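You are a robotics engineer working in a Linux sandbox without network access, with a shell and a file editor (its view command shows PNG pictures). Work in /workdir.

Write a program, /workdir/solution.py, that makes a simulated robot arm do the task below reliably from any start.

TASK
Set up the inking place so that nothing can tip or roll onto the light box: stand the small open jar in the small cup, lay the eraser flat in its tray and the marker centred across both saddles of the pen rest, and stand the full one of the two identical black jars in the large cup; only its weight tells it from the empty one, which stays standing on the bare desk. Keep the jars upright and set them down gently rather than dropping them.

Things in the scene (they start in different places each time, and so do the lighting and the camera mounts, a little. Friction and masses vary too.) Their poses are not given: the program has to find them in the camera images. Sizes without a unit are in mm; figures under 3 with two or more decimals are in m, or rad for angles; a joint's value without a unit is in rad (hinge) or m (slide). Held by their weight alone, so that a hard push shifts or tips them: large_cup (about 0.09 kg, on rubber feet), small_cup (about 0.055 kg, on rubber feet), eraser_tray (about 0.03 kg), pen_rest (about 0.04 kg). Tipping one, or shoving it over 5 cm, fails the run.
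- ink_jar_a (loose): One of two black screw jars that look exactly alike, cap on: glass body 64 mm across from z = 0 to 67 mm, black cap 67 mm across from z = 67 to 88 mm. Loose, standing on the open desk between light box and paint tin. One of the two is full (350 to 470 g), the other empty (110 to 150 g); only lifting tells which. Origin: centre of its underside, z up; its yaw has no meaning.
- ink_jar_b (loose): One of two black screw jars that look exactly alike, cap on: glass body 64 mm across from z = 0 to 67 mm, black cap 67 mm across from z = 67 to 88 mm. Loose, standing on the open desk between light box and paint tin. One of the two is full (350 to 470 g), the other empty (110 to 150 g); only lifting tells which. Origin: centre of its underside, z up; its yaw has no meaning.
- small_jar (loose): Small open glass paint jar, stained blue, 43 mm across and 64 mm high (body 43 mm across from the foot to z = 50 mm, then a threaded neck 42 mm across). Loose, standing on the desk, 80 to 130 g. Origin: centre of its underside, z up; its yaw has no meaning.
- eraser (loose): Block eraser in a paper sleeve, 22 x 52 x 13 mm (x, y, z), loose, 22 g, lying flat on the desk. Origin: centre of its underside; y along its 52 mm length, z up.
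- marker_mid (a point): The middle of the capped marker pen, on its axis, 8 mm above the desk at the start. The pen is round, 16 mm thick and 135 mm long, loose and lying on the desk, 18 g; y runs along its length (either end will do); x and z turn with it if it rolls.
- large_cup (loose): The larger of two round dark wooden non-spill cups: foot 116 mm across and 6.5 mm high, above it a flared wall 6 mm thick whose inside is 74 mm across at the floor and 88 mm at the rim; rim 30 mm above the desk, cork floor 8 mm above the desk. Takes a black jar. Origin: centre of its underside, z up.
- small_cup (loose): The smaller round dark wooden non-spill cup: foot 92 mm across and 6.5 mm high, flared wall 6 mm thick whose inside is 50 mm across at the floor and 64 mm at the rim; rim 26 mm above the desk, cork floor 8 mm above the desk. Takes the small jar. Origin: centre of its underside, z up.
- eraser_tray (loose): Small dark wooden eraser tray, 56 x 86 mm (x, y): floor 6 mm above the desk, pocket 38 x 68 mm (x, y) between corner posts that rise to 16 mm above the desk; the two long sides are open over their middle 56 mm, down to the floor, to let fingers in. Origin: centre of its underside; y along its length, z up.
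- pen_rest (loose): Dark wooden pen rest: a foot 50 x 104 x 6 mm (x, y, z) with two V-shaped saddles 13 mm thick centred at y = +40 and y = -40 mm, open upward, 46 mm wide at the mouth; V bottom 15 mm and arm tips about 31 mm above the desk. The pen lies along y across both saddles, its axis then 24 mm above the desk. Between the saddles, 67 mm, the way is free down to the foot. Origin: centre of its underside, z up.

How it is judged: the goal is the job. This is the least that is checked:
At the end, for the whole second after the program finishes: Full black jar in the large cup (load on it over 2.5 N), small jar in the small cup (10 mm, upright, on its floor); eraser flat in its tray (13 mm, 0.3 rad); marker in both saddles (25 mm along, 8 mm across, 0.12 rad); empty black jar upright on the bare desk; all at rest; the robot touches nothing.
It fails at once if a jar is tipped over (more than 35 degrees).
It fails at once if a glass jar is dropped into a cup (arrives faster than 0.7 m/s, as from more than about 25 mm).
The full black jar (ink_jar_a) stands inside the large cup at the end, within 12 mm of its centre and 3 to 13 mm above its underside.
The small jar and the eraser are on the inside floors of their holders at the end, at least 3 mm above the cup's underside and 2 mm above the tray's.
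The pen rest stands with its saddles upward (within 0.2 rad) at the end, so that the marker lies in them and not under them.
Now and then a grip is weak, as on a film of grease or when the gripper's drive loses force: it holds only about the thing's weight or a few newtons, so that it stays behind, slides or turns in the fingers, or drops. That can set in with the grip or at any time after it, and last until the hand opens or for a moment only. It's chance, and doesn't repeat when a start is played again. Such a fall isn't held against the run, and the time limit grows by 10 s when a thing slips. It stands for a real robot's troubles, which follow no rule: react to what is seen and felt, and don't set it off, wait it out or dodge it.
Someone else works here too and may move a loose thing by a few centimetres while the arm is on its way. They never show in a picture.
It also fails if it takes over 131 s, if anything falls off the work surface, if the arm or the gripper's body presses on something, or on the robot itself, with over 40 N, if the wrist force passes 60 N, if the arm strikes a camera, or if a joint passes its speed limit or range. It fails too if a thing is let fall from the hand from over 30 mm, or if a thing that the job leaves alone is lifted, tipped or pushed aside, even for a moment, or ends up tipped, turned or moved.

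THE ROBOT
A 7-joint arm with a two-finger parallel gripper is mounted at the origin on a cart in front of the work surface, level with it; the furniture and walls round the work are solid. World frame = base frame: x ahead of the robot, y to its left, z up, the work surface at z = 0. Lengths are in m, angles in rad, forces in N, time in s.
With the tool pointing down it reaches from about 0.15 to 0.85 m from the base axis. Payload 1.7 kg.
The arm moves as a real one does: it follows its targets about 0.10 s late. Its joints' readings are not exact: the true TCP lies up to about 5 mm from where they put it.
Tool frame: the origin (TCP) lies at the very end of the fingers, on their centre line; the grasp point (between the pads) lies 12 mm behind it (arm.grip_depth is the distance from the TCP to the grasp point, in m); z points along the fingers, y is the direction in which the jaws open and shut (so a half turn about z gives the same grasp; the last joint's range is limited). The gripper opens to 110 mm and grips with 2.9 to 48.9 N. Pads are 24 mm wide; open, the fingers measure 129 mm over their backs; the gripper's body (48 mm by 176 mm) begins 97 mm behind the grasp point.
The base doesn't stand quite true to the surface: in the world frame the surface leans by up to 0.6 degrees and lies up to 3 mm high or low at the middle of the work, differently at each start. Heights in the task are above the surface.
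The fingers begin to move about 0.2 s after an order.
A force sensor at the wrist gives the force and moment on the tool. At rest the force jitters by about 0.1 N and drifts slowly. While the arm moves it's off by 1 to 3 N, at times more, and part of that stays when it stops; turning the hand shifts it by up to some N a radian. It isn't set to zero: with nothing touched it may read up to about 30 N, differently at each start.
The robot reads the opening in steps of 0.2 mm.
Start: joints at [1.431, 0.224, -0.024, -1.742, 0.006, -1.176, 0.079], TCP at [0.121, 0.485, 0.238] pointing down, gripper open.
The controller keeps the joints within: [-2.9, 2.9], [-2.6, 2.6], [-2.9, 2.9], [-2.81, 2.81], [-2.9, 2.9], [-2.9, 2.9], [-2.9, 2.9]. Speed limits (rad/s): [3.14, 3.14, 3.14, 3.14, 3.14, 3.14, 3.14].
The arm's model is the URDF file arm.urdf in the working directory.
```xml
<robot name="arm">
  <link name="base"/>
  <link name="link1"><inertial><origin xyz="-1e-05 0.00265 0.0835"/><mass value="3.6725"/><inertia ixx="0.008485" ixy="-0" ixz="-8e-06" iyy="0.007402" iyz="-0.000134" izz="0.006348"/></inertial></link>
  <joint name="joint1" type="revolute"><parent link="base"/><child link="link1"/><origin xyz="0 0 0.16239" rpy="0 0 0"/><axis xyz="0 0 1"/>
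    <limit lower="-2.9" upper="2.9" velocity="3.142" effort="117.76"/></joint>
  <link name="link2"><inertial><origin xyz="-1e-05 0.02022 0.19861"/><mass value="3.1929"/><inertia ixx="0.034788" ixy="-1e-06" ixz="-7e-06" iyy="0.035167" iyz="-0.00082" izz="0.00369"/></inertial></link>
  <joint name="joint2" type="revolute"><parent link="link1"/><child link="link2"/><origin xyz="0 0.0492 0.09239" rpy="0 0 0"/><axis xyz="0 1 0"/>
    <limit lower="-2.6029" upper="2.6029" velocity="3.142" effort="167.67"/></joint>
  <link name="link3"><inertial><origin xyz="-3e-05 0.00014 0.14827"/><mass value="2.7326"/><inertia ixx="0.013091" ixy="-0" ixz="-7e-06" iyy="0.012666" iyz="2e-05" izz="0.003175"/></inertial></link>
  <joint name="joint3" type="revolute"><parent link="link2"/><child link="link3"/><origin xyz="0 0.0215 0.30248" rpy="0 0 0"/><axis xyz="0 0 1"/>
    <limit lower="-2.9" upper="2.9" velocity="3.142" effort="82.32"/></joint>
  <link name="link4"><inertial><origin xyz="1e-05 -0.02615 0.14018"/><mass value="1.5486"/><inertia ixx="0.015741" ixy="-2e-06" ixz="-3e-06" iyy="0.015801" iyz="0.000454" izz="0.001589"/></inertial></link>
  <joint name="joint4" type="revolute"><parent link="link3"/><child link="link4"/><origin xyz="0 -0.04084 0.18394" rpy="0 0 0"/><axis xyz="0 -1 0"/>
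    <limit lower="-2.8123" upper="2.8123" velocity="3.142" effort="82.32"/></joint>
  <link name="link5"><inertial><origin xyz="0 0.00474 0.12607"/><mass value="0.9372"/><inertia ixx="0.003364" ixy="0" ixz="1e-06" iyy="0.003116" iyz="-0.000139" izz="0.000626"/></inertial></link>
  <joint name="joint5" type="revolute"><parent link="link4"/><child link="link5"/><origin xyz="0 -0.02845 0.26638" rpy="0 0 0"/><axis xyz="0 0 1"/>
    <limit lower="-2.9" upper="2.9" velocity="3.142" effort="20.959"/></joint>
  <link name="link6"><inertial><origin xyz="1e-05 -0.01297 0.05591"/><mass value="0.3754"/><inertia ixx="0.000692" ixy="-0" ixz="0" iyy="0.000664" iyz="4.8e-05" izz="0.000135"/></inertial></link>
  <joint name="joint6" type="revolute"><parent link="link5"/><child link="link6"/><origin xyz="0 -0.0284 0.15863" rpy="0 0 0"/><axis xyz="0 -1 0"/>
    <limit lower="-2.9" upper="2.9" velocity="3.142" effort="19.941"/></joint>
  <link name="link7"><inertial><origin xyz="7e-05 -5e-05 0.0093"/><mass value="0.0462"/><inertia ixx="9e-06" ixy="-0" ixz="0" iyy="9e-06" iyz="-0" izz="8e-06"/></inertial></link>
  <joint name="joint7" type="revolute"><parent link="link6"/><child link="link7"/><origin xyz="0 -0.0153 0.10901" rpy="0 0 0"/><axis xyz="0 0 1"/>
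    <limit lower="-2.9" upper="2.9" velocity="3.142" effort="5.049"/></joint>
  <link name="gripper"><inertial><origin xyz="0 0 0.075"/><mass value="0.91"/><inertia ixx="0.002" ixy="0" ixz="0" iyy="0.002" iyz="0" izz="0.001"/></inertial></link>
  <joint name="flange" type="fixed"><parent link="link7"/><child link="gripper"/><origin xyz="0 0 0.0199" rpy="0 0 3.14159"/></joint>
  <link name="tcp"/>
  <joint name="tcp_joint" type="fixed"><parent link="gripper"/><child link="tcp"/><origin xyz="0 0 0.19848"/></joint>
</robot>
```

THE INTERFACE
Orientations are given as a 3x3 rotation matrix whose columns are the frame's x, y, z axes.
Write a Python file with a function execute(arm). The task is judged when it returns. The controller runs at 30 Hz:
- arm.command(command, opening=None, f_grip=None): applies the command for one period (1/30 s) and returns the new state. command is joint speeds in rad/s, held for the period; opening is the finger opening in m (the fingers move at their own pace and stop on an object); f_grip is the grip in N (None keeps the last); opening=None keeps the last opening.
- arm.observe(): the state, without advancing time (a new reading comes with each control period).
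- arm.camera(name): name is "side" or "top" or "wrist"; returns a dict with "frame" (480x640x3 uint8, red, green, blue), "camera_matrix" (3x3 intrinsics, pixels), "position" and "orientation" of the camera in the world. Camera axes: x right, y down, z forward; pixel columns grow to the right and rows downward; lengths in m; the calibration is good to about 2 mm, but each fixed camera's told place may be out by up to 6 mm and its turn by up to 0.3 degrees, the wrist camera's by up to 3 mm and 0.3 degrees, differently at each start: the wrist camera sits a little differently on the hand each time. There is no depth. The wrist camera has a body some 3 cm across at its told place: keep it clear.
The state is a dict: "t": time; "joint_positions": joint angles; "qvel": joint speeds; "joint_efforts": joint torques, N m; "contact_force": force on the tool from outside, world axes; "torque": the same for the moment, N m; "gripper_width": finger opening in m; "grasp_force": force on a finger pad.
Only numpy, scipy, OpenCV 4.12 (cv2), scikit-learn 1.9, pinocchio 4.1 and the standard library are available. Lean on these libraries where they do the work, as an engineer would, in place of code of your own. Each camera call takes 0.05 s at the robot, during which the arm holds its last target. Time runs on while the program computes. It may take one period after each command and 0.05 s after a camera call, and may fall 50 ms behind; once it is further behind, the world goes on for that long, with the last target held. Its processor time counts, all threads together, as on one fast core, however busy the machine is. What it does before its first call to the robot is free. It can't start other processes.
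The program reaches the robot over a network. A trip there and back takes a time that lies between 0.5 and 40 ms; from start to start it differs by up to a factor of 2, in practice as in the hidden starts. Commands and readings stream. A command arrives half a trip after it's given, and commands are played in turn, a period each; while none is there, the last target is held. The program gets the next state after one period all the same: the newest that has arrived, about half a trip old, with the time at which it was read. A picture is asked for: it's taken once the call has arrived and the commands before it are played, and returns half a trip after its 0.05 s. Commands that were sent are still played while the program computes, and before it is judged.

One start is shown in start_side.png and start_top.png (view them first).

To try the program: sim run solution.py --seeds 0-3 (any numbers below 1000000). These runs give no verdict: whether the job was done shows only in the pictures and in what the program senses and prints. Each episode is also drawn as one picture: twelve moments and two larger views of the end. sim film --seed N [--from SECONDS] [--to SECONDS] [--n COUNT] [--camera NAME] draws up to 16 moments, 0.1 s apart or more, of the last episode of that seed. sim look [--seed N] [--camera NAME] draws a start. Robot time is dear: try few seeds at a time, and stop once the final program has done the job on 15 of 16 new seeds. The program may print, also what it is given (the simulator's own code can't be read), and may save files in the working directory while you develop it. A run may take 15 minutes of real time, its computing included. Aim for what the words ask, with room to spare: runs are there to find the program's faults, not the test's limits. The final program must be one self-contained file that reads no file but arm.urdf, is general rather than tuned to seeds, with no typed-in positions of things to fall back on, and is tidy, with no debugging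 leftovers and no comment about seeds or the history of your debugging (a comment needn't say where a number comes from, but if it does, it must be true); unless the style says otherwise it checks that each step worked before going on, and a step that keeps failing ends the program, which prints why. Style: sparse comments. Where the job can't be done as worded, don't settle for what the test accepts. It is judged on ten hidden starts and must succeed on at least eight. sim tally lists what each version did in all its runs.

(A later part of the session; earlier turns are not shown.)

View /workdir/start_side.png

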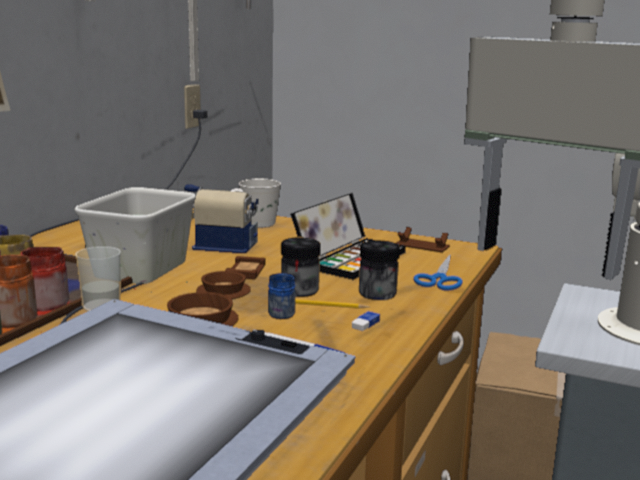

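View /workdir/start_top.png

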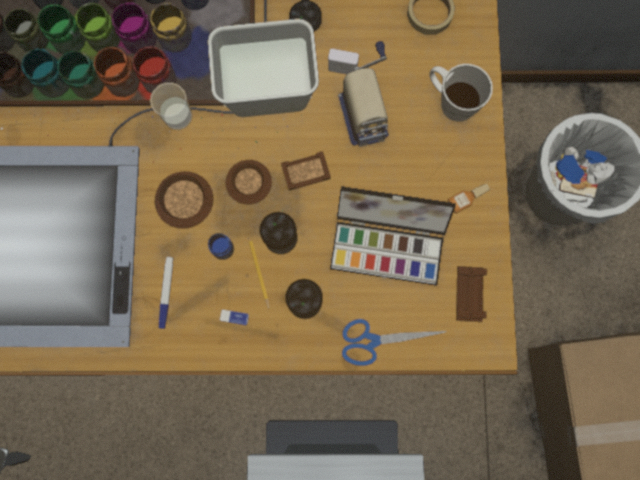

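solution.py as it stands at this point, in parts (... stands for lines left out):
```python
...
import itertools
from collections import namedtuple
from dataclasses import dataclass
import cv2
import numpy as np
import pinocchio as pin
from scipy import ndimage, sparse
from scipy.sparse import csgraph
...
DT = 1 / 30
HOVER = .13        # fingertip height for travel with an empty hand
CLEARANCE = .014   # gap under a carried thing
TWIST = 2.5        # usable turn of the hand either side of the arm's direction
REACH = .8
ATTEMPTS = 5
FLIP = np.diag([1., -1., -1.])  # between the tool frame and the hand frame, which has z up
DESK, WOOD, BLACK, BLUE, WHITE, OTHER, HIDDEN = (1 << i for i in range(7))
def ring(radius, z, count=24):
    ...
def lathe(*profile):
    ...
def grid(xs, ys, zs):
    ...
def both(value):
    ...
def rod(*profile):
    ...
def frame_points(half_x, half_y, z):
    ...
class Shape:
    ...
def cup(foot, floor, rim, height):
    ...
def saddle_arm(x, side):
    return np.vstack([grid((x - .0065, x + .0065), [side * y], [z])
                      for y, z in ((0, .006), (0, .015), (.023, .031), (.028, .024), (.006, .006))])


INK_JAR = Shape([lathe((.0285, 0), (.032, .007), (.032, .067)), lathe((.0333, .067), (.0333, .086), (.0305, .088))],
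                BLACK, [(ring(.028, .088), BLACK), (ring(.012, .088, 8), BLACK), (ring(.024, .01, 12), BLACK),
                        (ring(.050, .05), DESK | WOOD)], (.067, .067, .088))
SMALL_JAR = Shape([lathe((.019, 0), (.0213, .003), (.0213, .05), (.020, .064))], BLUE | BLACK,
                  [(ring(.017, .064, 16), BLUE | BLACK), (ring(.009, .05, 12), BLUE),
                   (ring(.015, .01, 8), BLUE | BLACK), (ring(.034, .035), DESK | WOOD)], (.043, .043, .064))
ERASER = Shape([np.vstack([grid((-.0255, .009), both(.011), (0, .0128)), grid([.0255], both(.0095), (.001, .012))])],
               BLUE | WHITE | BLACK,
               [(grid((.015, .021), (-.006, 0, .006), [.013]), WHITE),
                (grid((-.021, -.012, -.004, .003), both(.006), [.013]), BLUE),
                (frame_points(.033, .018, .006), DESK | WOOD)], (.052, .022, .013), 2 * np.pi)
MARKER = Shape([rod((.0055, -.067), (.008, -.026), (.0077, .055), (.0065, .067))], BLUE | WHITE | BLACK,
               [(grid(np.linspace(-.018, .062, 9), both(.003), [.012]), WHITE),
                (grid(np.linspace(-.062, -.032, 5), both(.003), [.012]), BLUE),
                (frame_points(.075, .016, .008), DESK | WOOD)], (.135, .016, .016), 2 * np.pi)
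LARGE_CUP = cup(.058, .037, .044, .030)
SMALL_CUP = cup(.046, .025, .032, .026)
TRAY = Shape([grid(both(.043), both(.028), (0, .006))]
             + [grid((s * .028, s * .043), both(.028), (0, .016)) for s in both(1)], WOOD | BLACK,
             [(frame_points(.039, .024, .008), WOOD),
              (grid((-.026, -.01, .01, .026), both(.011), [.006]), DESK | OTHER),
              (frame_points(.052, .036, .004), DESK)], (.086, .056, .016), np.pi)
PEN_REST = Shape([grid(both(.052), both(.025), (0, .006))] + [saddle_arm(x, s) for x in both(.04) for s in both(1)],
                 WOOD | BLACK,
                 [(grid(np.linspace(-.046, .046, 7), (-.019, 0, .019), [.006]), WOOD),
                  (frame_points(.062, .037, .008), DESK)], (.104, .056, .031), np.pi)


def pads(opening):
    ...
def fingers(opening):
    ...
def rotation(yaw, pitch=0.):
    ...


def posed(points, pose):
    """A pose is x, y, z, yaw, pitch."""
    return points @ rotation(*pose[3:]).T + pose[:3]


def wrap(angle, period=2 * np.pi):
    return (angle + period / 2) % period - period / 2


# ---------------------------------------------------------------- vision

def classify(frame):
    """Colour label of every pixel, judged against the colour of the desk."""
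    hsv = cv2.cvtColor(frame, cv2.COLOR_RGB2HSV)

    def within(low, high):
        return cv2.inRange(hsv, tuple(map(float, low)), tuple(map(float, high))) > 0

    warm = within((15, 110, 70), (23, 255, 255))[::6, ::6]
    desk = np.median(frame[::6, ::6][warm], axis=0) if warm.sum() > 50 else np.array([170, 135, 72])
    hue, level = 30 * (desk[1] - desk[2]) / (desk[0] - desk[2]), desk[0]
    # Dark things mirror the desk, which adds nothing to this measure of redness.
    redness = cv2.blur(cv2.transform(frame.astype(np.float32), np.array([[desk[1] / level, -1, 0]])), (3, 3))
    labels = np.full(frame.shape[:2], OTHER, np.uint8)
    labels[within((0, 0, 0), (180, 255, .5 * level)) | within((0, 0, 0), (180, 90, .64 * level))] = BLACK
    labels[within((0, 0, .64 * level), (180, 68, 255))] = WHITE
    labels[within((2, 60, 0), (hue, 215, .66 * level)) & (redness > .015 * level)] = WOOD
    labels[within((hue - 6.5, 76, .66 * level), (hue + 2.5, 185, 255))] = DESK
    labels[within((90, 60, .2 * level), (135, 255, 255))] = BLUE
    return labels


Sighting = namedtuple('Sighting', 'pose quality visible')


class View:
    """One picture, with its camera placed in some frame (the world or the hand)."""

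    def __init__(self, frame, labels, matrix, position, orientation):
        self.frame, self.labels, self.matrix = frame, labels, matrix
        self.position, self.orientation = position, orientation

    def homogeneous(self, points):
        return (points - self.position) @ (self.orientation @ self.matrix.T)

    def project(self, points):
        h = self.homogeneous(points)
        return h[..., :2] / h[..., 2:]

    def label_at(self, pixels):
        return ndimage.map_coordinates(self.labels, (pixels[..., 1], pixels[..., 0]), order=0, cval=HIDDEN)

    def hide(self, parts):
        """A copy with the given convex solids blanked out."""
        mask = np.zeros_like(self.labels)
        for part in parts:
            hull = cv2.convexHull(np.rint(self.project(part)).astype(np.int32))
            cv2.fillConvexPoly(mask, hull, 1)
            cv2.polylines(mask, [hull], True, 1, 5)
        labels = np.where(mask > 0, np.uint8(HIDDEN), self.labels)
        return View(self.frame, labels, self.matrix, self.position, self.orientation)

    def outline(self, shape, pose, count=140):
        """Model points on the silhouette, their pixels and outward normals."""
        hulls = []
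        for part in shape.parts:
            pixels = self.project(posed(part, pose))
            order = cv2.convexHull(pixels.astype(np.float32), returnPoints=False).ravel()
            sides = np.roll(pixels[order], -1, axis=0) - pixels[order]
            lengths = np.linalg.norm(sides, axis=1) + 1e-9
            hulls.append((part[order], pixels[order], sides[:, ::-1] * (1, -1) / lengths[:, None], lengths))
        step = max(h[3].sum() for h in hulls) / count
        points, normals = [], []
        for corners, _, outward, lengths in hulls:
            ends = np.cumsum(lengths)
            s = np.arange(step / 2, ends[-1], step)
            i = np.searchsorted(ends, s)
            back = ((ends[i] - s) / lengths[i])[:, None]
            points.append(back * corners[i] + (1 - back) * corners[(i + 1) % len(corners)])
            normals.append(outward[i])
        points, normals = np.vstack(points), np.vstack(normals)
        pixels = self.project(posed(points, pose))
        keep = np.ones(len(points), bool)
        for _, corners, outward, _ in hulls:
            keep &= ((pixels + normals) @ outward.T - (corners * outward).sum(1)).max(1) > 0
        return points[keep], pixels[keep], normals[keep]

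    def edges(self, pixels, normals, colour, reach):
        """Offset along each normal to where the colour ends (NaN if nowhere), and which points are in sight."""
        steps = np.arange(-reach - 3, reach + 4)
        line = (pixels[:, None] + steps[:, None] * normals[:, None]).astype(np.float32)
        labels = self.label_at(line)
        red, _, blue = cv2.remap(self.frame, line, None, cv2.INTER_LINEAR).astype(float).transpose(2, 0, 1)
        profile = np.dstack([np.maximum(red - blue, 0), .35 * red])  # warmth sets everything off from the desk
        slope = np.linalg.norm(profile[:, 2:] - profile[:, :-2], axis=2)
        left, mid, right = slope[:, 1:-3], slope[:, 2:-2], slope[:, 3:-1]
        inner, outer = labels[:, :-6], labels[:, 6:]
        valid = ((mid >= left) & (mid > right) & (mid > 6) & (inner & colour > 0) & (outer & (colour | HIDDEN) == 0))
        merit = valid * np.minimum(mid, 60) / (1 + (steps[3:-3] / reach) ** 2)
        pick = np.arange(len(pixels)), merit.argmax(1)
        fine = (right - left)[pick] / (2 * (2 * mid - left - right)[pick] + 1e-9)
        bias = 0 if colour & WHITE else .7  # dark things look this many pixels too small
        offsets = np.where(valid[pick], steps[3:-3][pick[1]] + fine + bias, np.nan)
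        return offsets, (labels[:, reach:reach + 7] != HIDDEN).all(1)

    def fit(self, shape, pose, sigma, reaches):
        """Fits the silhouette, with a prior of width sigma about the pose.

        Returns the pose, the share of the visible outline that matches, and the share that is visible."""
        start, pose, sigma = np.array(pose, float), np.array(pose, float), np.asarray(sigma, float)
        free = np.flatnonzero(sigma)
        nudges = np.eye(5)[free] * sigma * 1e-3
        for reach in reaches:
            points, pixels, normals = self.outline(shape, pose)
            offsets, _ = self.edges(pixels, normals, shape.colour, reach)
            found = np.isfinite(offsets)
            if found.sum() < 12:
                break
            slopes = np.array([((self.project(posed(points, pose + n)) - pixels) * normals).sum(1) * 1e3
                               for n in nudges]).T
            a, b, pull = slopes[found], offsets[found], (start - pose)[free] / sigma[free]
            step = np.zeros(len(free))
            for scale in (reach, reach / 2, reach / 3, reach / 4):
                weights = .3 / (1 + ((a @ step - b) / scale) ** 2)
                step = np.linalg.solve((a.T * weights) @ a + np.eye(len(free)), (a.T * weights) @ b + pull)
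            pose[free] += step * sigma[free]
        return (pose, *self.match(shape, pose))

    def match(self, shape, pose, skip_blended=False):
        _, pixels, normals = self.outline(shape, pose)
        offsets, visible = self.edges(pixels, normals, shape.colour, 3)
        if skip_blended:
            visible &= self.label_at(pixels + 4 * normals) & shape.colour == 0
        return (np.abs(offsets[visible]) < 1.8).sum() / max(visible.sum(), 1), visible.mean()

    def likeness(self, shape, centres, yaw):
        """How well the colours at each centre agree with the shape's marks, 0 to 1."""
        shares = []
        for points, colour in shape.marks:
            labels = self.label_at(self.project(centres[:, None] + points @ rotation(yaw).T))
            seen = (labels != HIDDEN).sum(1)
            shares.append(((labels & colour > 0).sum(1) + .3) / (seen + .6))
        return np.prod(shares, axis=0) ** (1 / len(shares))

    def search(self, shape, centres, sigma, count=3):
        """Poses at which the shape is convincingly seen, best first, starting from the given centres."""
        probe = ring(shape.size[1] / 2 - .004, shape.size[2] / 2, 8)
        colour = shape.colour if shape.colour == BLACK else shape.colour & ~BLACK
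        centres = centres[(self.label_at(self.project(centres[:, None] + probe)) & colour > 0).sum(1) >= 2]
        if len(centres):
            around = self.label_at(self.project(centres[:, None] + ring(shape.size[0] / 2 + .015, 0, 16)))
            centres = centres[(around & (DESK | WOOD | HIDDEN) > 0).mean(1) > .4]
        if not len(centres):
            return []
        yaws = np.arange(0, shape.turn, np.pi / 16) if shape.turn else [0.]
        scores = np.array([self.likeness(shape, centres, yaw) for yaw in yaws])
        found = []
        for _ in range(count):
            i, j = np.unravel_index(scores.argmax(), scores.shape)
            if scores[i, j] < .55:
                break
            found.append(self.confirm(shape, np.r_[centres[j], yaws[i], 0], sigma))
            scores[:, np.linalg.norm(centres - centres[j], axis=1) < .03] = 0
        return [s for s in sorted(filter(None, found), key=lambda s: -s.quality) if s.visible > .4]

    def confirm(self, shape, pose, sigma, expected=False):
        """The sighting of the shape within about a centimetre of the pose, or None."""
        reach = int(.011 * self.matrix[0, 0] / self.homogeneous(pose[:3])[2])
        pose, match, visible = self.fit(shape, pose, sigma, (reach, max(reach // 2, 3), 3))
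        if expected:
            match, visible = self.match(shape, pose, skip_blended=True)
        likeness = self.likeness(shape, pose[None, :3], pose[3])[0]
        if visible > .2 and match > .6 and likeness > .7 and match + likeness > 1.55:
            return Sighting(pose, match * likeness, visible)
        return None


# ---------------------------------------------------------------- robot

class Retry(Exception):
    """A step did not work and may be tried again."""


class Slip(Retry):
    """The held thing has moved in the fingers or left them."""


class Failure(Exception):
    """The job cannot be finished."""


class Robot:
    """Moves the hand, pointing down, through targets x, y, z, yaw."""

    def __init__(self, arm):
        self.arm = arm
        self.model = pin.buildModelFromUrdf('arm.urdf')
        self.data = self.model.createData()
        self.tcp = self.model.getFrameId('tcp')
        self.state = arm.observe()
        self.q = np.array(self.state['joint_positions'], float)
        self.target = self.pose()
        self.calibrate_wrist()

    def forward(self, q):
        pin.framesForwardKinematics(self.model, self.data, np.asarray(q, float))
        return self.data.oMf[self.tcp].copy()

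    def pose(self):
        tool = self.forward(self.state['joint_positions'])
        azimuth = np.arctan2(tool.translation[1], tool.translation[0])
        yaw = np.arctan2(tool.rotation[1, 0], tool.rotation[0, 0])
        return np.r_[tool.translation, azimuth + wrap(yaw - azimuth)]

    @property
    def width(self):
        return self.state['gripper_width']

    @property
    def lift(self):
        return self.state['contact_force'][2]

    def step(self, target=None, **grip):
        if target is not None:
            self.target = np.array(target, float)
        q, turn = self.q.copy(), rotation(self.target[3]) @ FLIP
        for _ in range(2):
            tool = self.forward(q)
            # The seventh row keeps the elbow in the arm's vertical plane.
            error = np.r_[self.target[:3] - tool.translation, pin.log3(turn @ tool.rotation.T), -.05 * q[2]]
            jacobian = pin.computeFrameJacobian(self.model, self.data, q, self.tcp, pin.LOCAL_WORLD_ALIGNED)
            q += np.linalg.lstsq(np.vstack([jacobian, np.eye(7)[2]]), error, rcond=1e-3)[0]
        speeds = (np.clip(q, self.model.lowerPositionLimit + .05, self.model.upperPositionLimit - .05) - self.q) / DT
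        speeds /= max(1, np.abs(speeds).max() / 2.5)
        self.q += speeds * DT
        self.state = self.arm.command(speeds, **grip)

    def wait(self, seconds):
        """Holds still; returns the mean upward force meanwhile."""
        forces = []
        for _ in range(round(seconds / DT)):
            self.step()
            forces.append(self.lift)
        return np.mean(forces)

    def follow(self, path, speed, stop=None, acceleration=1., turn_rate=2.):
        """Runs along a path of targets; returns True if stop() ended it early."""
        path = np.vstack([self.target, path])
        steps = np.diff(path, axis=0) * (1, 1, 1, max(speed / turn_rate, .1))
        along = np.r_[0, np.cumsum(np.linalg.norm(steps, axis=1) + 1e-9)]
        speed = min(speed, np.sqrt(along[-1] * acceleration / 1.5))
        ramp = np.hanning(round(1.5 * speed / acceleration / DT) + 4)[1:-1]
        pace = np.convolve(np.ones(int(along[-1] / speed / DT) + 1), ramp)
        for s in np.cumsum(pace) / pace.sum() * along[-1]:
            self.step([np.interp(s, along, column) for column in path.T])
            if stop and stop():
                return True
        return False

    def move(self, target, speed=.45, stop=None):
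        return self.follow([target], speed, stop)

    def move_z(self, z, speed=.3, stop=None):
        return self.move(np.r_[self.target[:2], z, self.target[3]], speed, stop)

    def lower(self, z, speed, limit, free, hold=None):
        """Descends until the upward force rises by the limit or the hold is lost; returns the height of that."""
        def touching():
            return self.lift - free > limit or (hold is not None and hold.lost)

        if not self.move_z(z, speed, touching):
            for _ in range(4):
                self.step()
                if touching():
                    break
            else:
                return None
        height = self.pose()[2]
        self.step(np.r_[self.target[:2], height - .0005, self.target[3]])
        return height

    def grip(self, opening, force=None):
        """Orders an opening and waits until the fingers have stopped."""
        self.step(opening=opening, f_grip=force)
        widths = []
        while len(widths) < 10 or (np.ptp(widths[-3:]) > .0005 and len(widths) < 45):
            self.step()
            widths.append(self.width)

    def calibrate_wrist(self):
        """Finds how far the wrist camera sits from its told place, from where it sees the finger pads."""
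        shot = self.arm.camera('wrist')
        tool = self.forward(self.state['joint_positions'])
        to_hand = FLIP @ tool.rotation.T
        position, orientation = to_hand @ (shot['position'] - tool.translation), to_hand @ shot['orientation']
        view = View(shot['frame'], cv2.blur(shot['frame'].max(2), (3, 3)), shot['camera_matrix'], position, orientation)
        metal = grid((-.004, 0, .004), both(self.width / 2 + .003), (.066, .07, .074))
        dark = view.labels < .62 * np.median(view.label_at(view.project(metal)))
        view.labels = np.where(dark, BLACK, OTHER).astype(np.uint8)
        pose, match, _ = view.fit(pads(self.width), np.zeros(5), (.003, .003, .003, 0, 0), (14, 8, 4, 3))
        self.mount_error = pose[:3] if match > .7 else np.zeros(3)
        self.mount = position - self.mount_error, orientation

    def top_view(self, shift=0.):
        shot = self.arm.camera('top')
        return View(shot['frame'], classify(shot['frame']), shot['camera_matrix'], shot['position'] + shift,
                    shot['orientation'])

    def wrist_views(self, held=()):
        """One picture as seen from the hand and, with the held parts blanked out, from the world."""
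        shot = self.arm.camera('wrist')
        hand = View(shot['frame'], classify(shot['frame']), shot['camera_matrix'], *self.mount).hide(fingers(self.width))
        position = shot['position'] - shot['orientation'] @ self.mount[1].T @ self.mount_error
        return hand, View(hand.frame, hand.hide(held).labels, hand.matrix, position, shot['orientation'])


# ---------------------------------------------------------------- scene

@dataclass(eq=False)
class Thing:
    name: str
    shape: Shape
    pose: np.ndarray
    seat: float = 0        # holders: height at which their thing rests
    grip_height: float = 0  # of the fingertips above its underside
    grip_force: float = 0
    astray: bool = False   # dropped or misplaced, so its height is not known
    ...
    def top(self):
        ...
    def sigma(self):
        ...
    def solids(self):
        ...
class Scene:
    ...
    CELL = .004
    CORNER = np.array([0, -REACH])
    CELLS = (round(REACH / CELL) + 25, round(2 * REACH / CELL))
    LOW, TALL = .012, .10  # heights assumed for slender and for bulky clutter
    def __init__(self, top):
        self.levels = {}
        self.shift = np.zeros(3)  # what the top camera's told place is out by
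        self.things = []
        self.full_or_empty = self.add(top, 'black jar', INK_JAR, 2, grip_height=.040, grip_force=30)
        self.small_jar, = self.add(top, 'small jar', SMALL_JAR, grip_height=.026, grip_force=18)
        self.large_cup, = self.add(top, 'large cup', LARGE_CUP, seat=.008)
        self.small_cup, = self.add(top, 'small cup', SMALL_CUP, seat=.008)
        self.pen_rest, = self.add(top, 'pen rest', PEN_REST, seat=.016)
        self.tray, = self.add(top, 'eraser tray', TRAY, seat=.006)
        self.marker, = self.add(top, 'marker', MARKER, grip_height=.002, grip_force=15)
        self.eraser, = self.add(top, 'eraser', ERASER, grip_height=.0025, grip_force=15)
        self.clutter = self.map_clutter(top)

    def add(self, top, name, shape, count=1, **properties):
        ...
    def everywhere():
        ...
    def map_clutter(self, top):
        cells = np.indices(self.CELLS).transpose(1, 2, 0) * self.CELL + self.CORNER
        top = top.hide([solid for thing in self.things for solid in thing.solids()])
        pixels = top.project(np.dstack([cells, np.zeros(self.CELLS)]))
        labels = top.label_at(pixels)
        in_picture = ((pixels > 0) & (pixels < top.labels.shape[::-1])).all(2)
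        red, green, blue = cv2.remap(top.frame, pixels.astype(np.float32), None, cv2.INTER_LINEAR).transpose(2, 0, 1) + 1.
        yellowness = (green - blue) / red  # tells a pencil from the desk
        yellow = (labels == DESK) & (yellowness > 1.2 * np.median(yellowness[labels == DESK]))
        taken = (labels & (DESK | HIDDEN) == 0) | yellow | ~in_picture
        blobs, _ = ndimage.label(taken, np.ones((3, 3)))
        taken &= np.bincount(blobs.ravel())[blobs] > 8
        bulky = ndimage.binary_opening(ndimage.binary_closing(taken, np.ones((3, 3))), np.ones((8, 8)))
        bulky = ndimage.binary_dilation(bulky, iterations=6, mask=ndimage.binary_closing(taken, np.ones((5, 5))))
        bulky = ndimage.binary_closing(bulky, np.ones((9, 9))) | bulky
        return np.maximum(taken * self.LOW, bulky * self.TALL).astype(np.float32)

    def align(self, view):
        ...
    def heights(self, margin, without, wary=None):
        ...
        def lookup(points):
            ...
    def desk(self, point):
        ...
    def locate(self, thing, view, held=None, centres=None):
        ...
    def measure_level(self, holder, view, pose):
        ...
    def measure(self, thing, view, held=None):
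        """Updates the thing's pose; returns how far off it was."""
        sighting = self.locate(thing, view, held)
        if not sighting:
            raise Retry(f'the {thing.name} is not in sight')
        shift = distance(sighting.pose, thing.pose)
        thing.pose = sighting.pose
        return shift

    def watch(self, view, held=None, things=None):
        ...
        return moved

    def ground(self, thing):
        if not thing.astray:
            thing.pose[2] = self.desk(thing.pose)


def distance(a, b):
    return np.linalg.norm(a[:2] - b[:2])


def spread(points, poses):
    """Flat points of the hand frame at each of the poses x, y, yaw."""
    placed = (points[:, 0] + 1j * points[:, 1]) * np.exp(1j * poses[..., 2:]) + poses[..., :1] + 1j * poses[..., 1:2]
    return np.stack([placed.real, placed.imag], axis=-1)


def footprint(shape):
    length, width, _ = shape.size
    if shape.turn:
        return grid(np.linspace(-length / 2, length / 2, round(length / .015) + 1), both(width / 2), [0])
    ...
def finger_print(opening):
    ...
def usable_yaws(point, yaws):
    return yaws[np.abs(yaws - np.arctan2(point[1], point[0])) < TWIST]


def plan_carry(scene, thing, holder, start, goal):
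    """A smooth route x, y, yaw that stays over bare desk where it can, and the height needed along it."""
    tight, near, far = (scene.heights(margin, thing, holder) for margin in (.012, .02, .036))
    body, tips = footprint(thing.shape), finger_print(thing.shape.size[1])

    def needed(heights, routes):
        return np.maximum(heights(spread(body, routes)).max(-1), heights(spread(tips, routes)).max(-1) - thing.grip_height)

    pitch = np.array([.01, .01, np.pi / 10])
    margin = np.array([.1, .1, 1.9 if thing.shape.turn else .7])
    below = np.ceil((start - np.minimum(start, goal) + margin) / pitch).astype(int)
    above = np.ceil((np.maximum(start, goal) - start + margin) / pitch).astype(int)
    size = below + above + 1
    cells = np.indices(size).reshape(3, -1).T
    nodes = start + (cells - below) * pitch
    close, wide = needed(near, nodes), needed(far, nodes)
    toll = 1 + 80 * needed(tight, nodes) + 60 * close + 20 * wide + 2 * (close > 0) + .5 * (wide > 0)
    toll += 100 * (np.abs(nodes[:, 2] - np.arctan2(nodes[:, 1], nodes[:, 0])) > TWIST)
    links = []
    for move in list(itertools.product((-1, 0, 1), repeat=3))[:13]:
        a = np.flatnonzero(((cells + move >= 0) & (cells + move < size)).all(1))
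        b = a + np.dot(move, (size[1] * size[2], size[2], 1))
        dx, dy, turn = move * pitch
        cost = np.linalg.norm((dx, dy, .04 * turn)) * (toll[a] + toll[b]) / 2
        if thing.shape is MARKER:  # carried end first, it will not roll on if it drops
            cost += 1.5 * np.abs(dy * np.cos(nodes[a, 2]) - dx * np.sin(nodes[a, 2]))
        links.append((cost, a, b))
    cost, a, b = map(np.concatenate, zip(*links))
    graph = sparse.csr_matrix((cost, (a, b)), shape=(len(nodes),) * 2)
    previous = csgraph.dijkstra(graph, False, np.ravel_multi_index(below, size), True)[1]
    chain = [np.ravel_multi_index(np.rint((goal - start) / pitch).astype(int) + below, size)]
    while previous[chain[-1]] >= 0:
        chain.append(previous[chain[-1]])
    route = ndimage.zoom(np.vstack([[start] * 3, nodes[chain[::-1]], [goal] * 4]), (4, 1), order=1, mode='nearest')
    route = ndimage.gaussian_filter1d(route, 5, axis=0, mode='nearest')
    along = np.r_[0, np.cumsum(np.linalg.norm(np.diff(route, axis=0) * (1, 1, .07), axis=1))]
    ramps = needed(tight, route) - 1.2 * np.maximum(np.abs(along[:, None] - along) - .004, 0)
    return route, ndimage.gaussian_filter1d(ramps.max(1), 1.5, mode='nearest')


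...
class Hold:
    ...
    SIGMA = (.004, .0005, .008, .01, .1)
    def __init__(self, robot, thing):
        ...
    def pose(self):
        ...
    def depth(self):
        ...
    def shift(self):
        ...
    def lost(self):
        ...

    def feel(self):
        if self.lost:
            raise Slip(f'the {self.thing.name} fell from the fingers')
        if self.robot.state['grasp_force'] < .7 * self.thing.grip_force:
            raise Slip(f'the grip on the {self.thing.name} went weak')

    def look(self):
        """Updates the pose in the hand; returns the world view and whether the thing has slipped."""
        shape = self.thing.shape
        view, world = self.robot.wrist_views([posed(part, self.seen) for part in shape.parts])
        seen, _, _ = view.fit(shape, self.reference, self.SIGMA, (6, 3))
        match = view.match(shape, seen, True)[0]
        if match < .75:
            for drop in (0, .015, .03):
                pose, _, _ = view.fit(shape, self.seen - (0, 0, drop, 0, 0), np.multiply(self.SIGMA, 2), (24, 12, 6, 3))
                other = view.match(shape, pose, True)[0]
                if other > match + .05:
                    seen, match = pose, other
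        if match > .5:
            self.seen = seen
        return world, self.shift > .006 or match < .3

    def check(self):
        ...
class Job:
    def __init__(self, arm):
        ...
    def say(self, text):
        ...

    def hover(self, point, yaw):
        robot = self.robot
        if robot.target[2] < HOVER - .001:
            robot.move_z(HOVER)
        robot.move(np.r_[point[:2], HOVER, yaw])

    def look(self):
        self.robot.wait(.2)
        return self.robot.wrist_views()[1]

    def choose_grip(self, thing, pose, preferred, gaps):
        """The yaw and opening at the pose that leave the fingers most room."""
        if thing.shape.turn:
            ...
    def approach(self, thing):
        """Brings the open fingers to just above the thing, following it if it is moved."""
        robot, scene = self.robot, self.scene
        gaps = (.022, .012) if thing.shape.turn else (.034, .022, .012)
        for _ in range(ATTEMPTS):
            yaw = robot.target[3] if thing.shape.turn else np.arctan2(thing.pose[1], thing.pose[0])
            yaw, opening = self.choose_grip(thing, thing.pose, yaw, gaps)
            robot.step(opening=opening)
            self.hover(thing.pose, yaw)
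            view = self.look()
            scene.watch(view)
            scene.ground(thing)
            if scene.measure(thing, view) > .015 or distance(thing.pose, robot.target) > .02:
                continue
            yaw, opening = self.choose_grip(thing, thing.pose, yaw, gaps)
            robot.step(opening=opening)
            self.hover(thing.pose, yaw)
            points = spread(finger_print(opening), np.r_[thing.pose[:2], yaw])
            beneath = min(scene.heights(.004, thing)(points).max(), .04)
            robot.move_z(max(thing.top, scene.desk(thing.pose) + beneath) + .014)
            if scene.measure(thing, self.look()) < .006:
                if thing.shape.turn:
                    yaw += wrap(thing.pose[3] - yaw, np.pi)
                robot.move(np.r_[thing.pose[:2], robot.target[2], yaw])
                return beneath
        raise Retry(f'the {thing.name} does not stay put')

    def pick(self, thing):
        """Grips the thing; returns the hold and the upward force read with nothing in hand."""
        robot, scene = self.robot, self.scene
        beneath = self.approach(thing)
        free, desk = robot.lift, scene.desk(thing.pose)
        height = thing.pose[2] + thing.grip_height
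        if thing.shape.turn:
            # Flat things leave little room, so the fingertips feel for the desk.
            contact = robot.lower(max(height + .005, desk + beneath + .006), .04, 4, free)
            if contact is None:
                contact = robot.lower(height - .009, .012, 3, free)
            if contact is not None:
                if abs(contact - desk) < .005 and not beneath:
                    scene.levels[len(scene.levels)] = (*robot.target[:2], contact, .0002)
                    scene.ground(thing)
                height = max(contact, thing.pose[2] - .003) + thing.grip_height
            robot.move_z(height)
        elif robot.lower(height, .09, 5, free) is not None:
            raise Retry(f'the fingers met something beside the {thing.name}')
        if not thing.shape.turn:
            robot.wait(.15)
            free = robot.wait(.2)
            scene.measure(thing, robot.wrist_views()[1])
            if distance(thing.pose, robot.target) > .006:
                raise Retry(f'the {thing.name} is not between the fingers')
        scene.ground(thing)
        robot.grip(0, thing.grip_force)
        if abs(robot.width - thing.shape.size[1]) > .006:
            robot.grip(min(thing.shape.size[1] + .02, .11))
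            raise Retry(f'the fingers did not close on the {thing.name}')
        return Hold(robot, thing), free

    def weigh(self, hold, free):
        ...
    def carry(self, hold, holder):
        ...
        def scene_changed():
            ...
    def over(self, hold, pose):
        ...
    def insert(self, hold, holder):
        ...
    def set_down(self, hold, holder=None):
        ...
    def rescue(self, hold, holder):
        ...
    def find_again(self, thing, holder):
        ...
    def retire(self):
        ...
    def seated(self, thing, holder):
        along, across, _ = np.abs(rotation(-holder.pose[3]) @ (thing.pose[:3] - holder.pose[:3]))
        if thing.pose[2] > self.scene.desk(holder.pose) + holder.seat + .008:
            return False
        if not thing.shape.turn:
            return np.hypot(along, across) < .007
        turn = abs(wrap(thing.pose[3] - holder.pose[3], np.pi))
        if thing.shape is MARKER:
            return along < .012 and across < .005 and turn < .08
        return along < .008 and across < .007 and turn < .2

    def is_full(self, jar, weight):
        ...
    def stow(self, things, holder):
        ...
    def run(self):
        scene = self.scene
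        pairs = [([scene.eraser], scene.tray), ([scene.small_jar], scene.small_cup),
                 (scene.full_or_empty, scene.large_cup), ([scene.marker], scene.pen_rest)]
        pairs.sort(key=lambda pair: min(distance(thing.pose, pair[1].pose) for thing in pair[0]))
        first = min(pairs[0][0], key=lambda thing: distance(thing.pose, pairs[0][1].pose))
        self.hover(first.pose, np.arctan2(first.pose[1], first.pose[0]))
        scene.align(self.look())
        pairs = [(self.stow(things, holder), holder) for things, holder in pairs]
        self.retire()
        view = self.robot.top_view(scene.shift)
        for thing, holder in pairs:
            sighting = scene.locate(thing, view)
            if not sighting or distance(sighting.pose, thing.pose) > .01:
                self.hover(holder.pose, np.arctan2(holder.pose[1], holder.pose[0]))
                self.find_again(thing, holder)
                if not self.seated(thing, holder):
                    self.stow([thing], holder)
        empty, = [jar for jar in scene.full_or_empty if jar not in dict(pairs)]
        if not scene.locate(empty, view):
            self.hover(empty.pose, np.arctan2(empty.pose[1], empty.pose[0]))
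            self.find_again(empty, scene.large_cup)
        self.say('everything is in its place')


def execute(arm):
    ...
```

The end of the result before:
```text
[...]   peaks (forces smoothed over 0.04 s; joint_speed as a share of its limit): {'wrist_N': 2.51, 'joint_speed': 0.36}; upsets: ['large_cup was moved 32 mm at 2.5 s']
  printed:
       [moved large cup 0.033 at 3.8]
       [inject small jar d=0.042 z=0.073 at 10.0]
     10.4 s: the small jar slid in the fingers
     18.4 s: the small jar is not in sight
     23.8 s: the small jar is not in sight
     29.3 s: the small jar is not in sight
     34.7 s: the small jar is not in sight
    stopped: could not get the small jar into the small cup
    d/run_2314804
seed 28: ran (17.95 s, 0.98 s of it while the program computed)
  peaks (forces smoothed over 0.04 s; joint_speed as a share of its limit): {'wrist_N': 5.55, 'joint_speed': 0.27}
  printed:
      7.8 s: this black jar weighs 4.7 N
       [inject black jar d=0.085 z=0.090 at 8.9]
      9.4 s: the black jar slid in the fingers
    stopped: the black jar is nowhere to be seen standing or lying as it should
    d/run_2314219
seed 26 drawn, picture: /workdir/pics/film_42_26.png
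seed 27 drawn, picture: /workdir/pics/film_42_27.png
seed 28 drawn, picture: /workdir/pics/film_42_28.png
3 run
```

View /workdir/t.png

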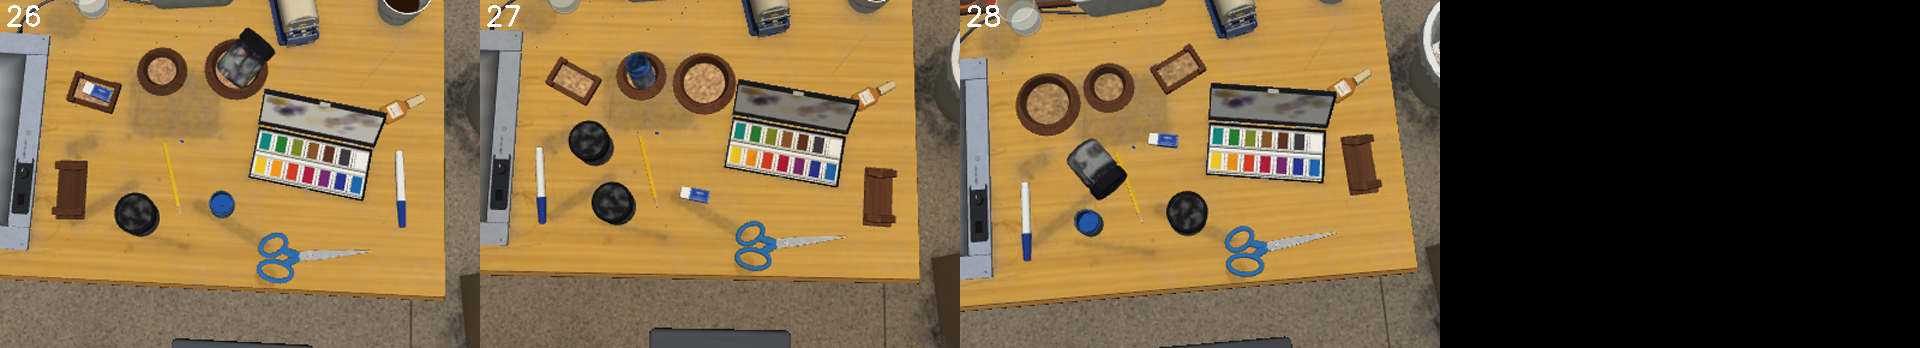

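```bash
cd /workdir; python - <<'E'
s=open('solution.py').read()
def rep(a,b):
    global s
    assert s.count(a)==1,(s.count(a),a)
    s=s.replace(a,b)
rep('''        return along < .008 and across < .007 and turn < .2
''','''        corners = (thing.solids()[0] - holder.pose[:3]) @ rotation(holder.pose[3])
        return turn < .2 and (np.abs(corners[:, :2]) < TRAY_POCKET).all()
''')
rep("PEN_REST = Shape(","TRAY_POCKET = .034, .019  # half length and half width\nPEN_REST = Shape(")
rep('''class Slip(Retry):
    """The held thing has moved in the fingers or left them."""


''','')
s=s.replace("raise Slip(","raise Retry(")
rep('''    def look(self):
        self.robot.wait(.2)''','''    def hover_over(self, thing):
        self.hover(thing.pose, azimuth(thing.pose))

    def look(self):
        self.robot.wait(.2)''')
rep("self.hover(first.pose, np.arctan2(first.pose[1], first.pose[0]))","self.hover_over(first)")
rep("self.hover(holder.pose, np.arctan2(holder.pose[1], holder.pose[0]))","self.hover_over(holder)")
rep("self.hover(empty.pose, np.arctan2(empty.pose[1], empty.pose[0]))","self.hover_over(empty)")
rep("else np.arctan2(thing.pose[1], thing.pose[0])","else azimuth(thing.pose)")
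rep("np.abs(yaws - np.arctan2(point[1], point[0]))","np.abs(yaws - azimuth(point))")
rep("np.arctan2(nodes[:, 1], nodes[:, 0])","azimuth(nodes)")
rep('''        azimuth = np.arctan2(tool.translation[1], tool.translation[0])
        yaw = np.arctan2(tool.rotation[1, 0], tool.rotation[0, 0])
        return np.r_[tool.translation, azimuth + wrap(yaw - azimuth)]''','''        outward = azimuth(tool.translation)
        return np.r_[tool.translation, outward + wrap(azimuth(tool.rotation[:, 0]) - outward)]''')
rep('''def distance(a, b):
    return np.linalg.norm(a[:2] - b[:2])


''','')
rep('''def wrap(angle''','''def distance(a, b):
    return np.linalg.norm(a[:2] - b[:2])


def azimuth(point):
    return np.arctan2(point[..., 1], point[..., 0])


def wrap(angle''')
rep('''        if not thing.shape.turn:
            robot.wait(.15)''','''        else:
            robot.wait(.15)''')
s=s.replace("full_or_empty","black_jars")
rep('''    seat: float = 0        # holders: height at which their thing rests
    grip_height: float = 0  # of the fingertips above its underside
    grip_force: float = 0
    astray: bool = False   # dropped''','''    seat: float = 0         # holders: height at which their thing rests
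    grip_height: float = 0  # of the fingertips above its underside
    grip_force: float = 0
    astray: bool = False    # dropped''')
rep("        red, green, blue = cv2.remap(top.frame, pixels.astype(np.float32), None, cv2.INTER_LINEAR).transpose(2, 0, 1) + 1.\n","        colours = cv2.remap(top.frame, pixels.astype(np.float32), None, cv2.INTER_LINEAR)\n        red, green, blue = colours.transpose(2, 0, 1) + 1.\n")
rep('''        hand = View(shot['frame'], classify(shot['frame']), shot['camera_matrix'], *self.mount).hide(fingers(self.width))
''','''        hand = View(shot['frame'], classify(shot['frame']), shot['camera_matrix'], *self.mount)
        hand = hand.hide(fingers(self.width))
''')
rep('''        return np.maximum(heights(spread(body, routes)).max(-1), heights(spread(tips, routes)).max(-1) - thing.grip_height)
''','''        under_tips = heights(spread(tips, routes)).max(-1) - thing.grip_height
        return np.maximum(heights(spread(body, routes)).max(-1), under_tips)
''')
open('solution.py','w').write(s)
E
awk 'length>120{print FILENAME": "FNR}' solution.py; sed -n '1,175p' solution.py; sed -n '/def pick/,/def weigh/p' solution.py
```

```text
"""Sets up the inking place: eraser in its tray, both jars in their cups, marker on its rest.

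The top camera finds the things, the wrist camera fits their silhouettes before each grip and set-down and
watches the grip on the way, and the wrist force weighs the black jars and ends every descent.
"""
import itertools
from collections import namedtuple
from dataclasses import dataclass

import cv2
import numpy as np
import pinocchio as pin
from scipy import ndimage, sparse
from scipy.sparse import csgraph

cv2.setNumThreads(1)

DT = 1 / 30
HOVER = .13        # fingertip height for travel with an empty hand
CLEARANCE = .014   # gap under a carried thing
TWIST = 2.5        # usable turn of the hand either side of the arm's direction
REACH = .8
ATTEMPTS = 5
FLIP = np.diag([1., -1., -1.])  # between the tool frame and the hand frame, which has z up
DESK, WOOD, BLACK, BLUE, WHITE, OTHER, HIDDEN = (1 << i for i in range(7))


# ---------------------------------------------------------------- shapes (m)

def ring(radius, z, count=24):
    a = np.arange(count) * 2 * np.pi / count
    return np.c_[radius * np.cos(a), radius * np.sin(a), np.full(count, z)]


def lathe(*profile):
    return np.vstack([ring(radius, z, 32) for radius, z in profile])


def grid(xs, ys, zs):
    return np.array([(x, y, z) for x in xs for y in ys for z in zs], float)


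def both(value):
    return -value, value


def rod(*profile):
    """Round rod along x, lying on z = 0; the profile is (radius, x) pairs."""
    return lathe(*profile)[:, ::-1] + (0, 0, max(radius for radius, _ in profile))


def frame_points(half_x, half_y, z):
    return np.vstack([grid(np.linspace(-half_x, half_x, 7), both(half_y), [z]),
                      grid(both(half_x), [0], [z])])


@dataclass(eq=False)
class Shape:
    """Origin at the centre of the underside, x along the length."""
    parts: list      # convex point sets
    colour: int      # labels just inside the outline
    marks: list      # (points, labels expected there)
    size: tuple      # length, width, height
    turn: float = 0  # yaw period; 0 for round things


def cup(foot, floor, rim, height):
    return Shape([lathe((foot, 0), (foot, .0065)), lathe((floor + .006, .0065), (rim + .006, height))],
                 WOOD | BLACK,
                 [(ring(foot - .006, .0065), WOOD), (ring(rim, height, 12), WOOD | BLACK),
                  (ring(floor - .008, .008, 12), DESK | OTHER), (ring(foot + .008, 0), DESK)],
                 (2 * foot, 2 * foot, height))


def saddle_arm(x, side):
    return np.vstack([grid((x - .0065, x + .0065), [side * y], [z])
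                      for y, z in ((0, .006), (0, .015), (.023, .031), (.028, .024), (.006, .006))])


INK_JAR = Shape([lathe((.0285, 0), (.032, .007), (.032, .067)), lathe((.0333, .067), (.0333, .086), (.0305, .088))],
                BLACK, [(ring(.028, .088), BLACK), (ring(.012, .088, 8), BLACK), (ring(.024, .01, 12), BLACK),
                        (ring(.050, .05), DESK | WOOD)], (.067, .067, .088))
SMALL_JAR = Shape([lathe((.019, 0), (.0213, .003), (.0213, .05), (.020, .064))], BLUE | BLACK,
                  [(ring(.017, .064, 16), BLUE | BLACK), (ring(.009, .05, 12), BLUE),
                   (ring(.015, .01, 8), BLUE | BLACK), (ring(.034, .035), DESK | WOOD)], (.043, .043, .064))
ERASER = Shape([np.vstack([grid((-.0255, .009), both(.011), (0, .0128)), grid([.0255], both(.0095), (.001, .012))])],
               BLUE | WHITE | BLACK,
               [(grid((.015, .021), (-.006, 0, .006), [.013]), WHITE),
                (grid((-.021, -.012, -.004, .003), both(.006), [.013]), BLUE),
                (frame_points(.033, .018, .006), DESK | WOOD)], (.052, .022, .013), 2 * np.pi)
MARKER = Shape([rod((.0055, -.067), (.008, -.026), (.0077, .055), (.0065, .067))], BLUE | WHITE | BLACK,
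               [(grid(np.linspace(-.018, .062, 9), both(.003), [.012]), WHITE),
                (grid(np.linspace(-.062, -.032, 5), both(.003), [.012]), BLUE),
                (frame_points(.075, .016, .008), DESK | WOOD)], (.135, .016, .016), 2 * np.pi)
LARGE_CUP = cup(.058, .037, .044, .030)
SMALL_CUP = cup(.046, .025, .032, .026)
TRAY = Shape([grid(both(.043), both(.028), (0, .006))]
             + [grid((s * .028, s * .043), both(.028), (0, .016)) for s in both(1)], WOOD | BLACK,
             [(frame_points(.039, .024, .008), WOOD),
              (grid((-.026, -.01, .01, .026), both(.011), [.006]), DESK | OTHER),
              (frame_points(.052, .036, .004), DESK)], (.086, .056, .016), np.pi)
TRAY_POCKET = .034, .019  # half length and half width
PEN_REST = Shape([grid(both(.052), both(.025), (0, .006))] + [saddle_arm(x, s) for x in both(.04) for s in both(1)],
                 WOOD | BLACK,
                 [(grid(np.linspace(-.046, .046, 7), (-.019, 0, .019), [.006]), WOOD),
                  (frame_points(.062, .037, .008), DESK)], (.104, .056, .031), np.pi)


def pads(opening):
    parts = [grid(both(.011), (s * opening / 2, s * (opening / 2 + .003)), (.0015, .0587)) for s in both(1)]
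    return Shape(parts, BLACK, [], ())


def fingers(opening):
    half = opening / 2
    blades = [np.vstack([grid(both(.0125), (s * half, s * (half + .0095)), [0]),
                         grid(both(.0135), (s * half, s * (half + .016)), [.1])]) for s in both(1)]
    return blades + [grid(both(.016), (s * half, s * (half + .05)), (.088, .11)) for s in both(1)]


def rotation(yaw, pitch=0.):
    return pin.rpy.rpyToMatrix(0., float(pitch), float(yaw))


def posed(points, pose):
    """A pose is x, y, z, yaw, pitch."""
    return points @ rotation(*pose[3:]).T + pose[:3]


def distance(a, b):
    return np.linalg.norm(a[:2] - b[:2])


def azimuth(point):
    return np.arctan2(point[..., 1], point[..., 0])


def wrap(angle, period=2 * np.pi):
    return (angle + period / 2) % period - period / 2


# ---------------------------------------------------------------- vision

def classify(frame):
    """Colour label of every pixel, judged against the colour of the desk."""
    hsv = cv2.cvtColor(frame, cv2.COLOR_RGB2HSV)

    def within(low, high):
        return cv2.inRange(hsv, tuple(map(float, low)), tuple(map(float, high))) > 0

    warm = within((15, 110, 70), (23, 255, 255))[::6, ::6]
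    desk = np.median(frame[::6, ::6][warm], axis=0) if warm.sum() > 50 else np.array([170, 135, 72])
    hue, level = 30 * (desk[1] - desk[2]) / (desk[0] - desk[2]), desk[0]
    # Dark things mirror the desk, which adds nothing to this measure of redness.
    redness = cv2.blur(cv2.transform(frame.astype(np.float32), np.array([[desk[1] / level, -1, 0]])), (3, 3))
    labels = np.full(frame.shape[:2], OTHER, np.uint8)
    labels[within((0, 0, 0), (180, 255, .5 * level)) | within((0, 0, 0), (180, 90, .64 * level))] = BLACK
    labels[within((0, 0, .64 * level), (180, 68, 255))] = WHITE
    labels[within((2, 60, 0), (hue, 215, .66 * level)) & (redness > .015 * level)] = WOOD
    labels[within((hue - 6.5, 76, .66 * level), (hue + 2.5, 185, 255))] = DESK
    labels[within((90, 60, .2 * level), (135, 255, 255))] = BLUE
    return labels


Sighting = namedtuple('Sighting', 'pose quality visible')


class View:
    """One picture, with its camera placed in some frame (the world or the hand)."""

    def __init__(self, frame, labels, matrix, position, orientation):
        self.frame, self.labels, self.matrix = frame, labels, matrix
        self.position, self.orientation = position, orientation

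    def homogeneous(self, points):
    def pick(self, thing):
        """Grips the thing; returns the hold and the upward force read with nothing in hand."""
        robot, scene = self.robot, self.scene
        beneath = self.approach(thing)
        free, desk = robot.lift, scene.desk(thing.pose)
        height = thing.pose[2] + thing.grip_height
        if thing.shape.turn:
            # Flat things leave little room, so the fingertips feel for the desk.
            contact = robot.lower(max(height + .005, desk + beneath + .006), .04, 4, free)
            if contact is None:
                contact = robot.lower(height - .009, .012, 3, free)
            if contact is not None:
                if abs(contact - desk) < .005 and not beneath:
                    scene.levels[len(scene.levels)] = (*robot.target[:2], contact, .0002)
                    scene.ground(thing)
                height = max(contact, thing.pose[2] - .003) + thing.grip_height
            robot.move_z(height)
        elif robot.lower(height, .09, 5, free) is not None:
            raise Retry(f'the fingers met something beside the {thing.name}')
        else:
            robot.wait(.15)
            free = robot.wait(.2)
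            scene.measure(thing, robot.wrist_views()[1])
            if distance(thing.pose, robot.target) > .006:
                raise Retry(f'the {thing.name} is not between the fingers')
        scene.ground(thing)
        robot.grip(0, thing.grip_force)
        if abs(robot.width - thing.shape.size[1]) > .006:
            robot.grip(min(thing.shape.size[1] + .02, .11))
            raise Retry(f'the fingers did not close on the {thing.name}')
        return Hold(robot, thing), free

    def weigh(self, hold, free):
```

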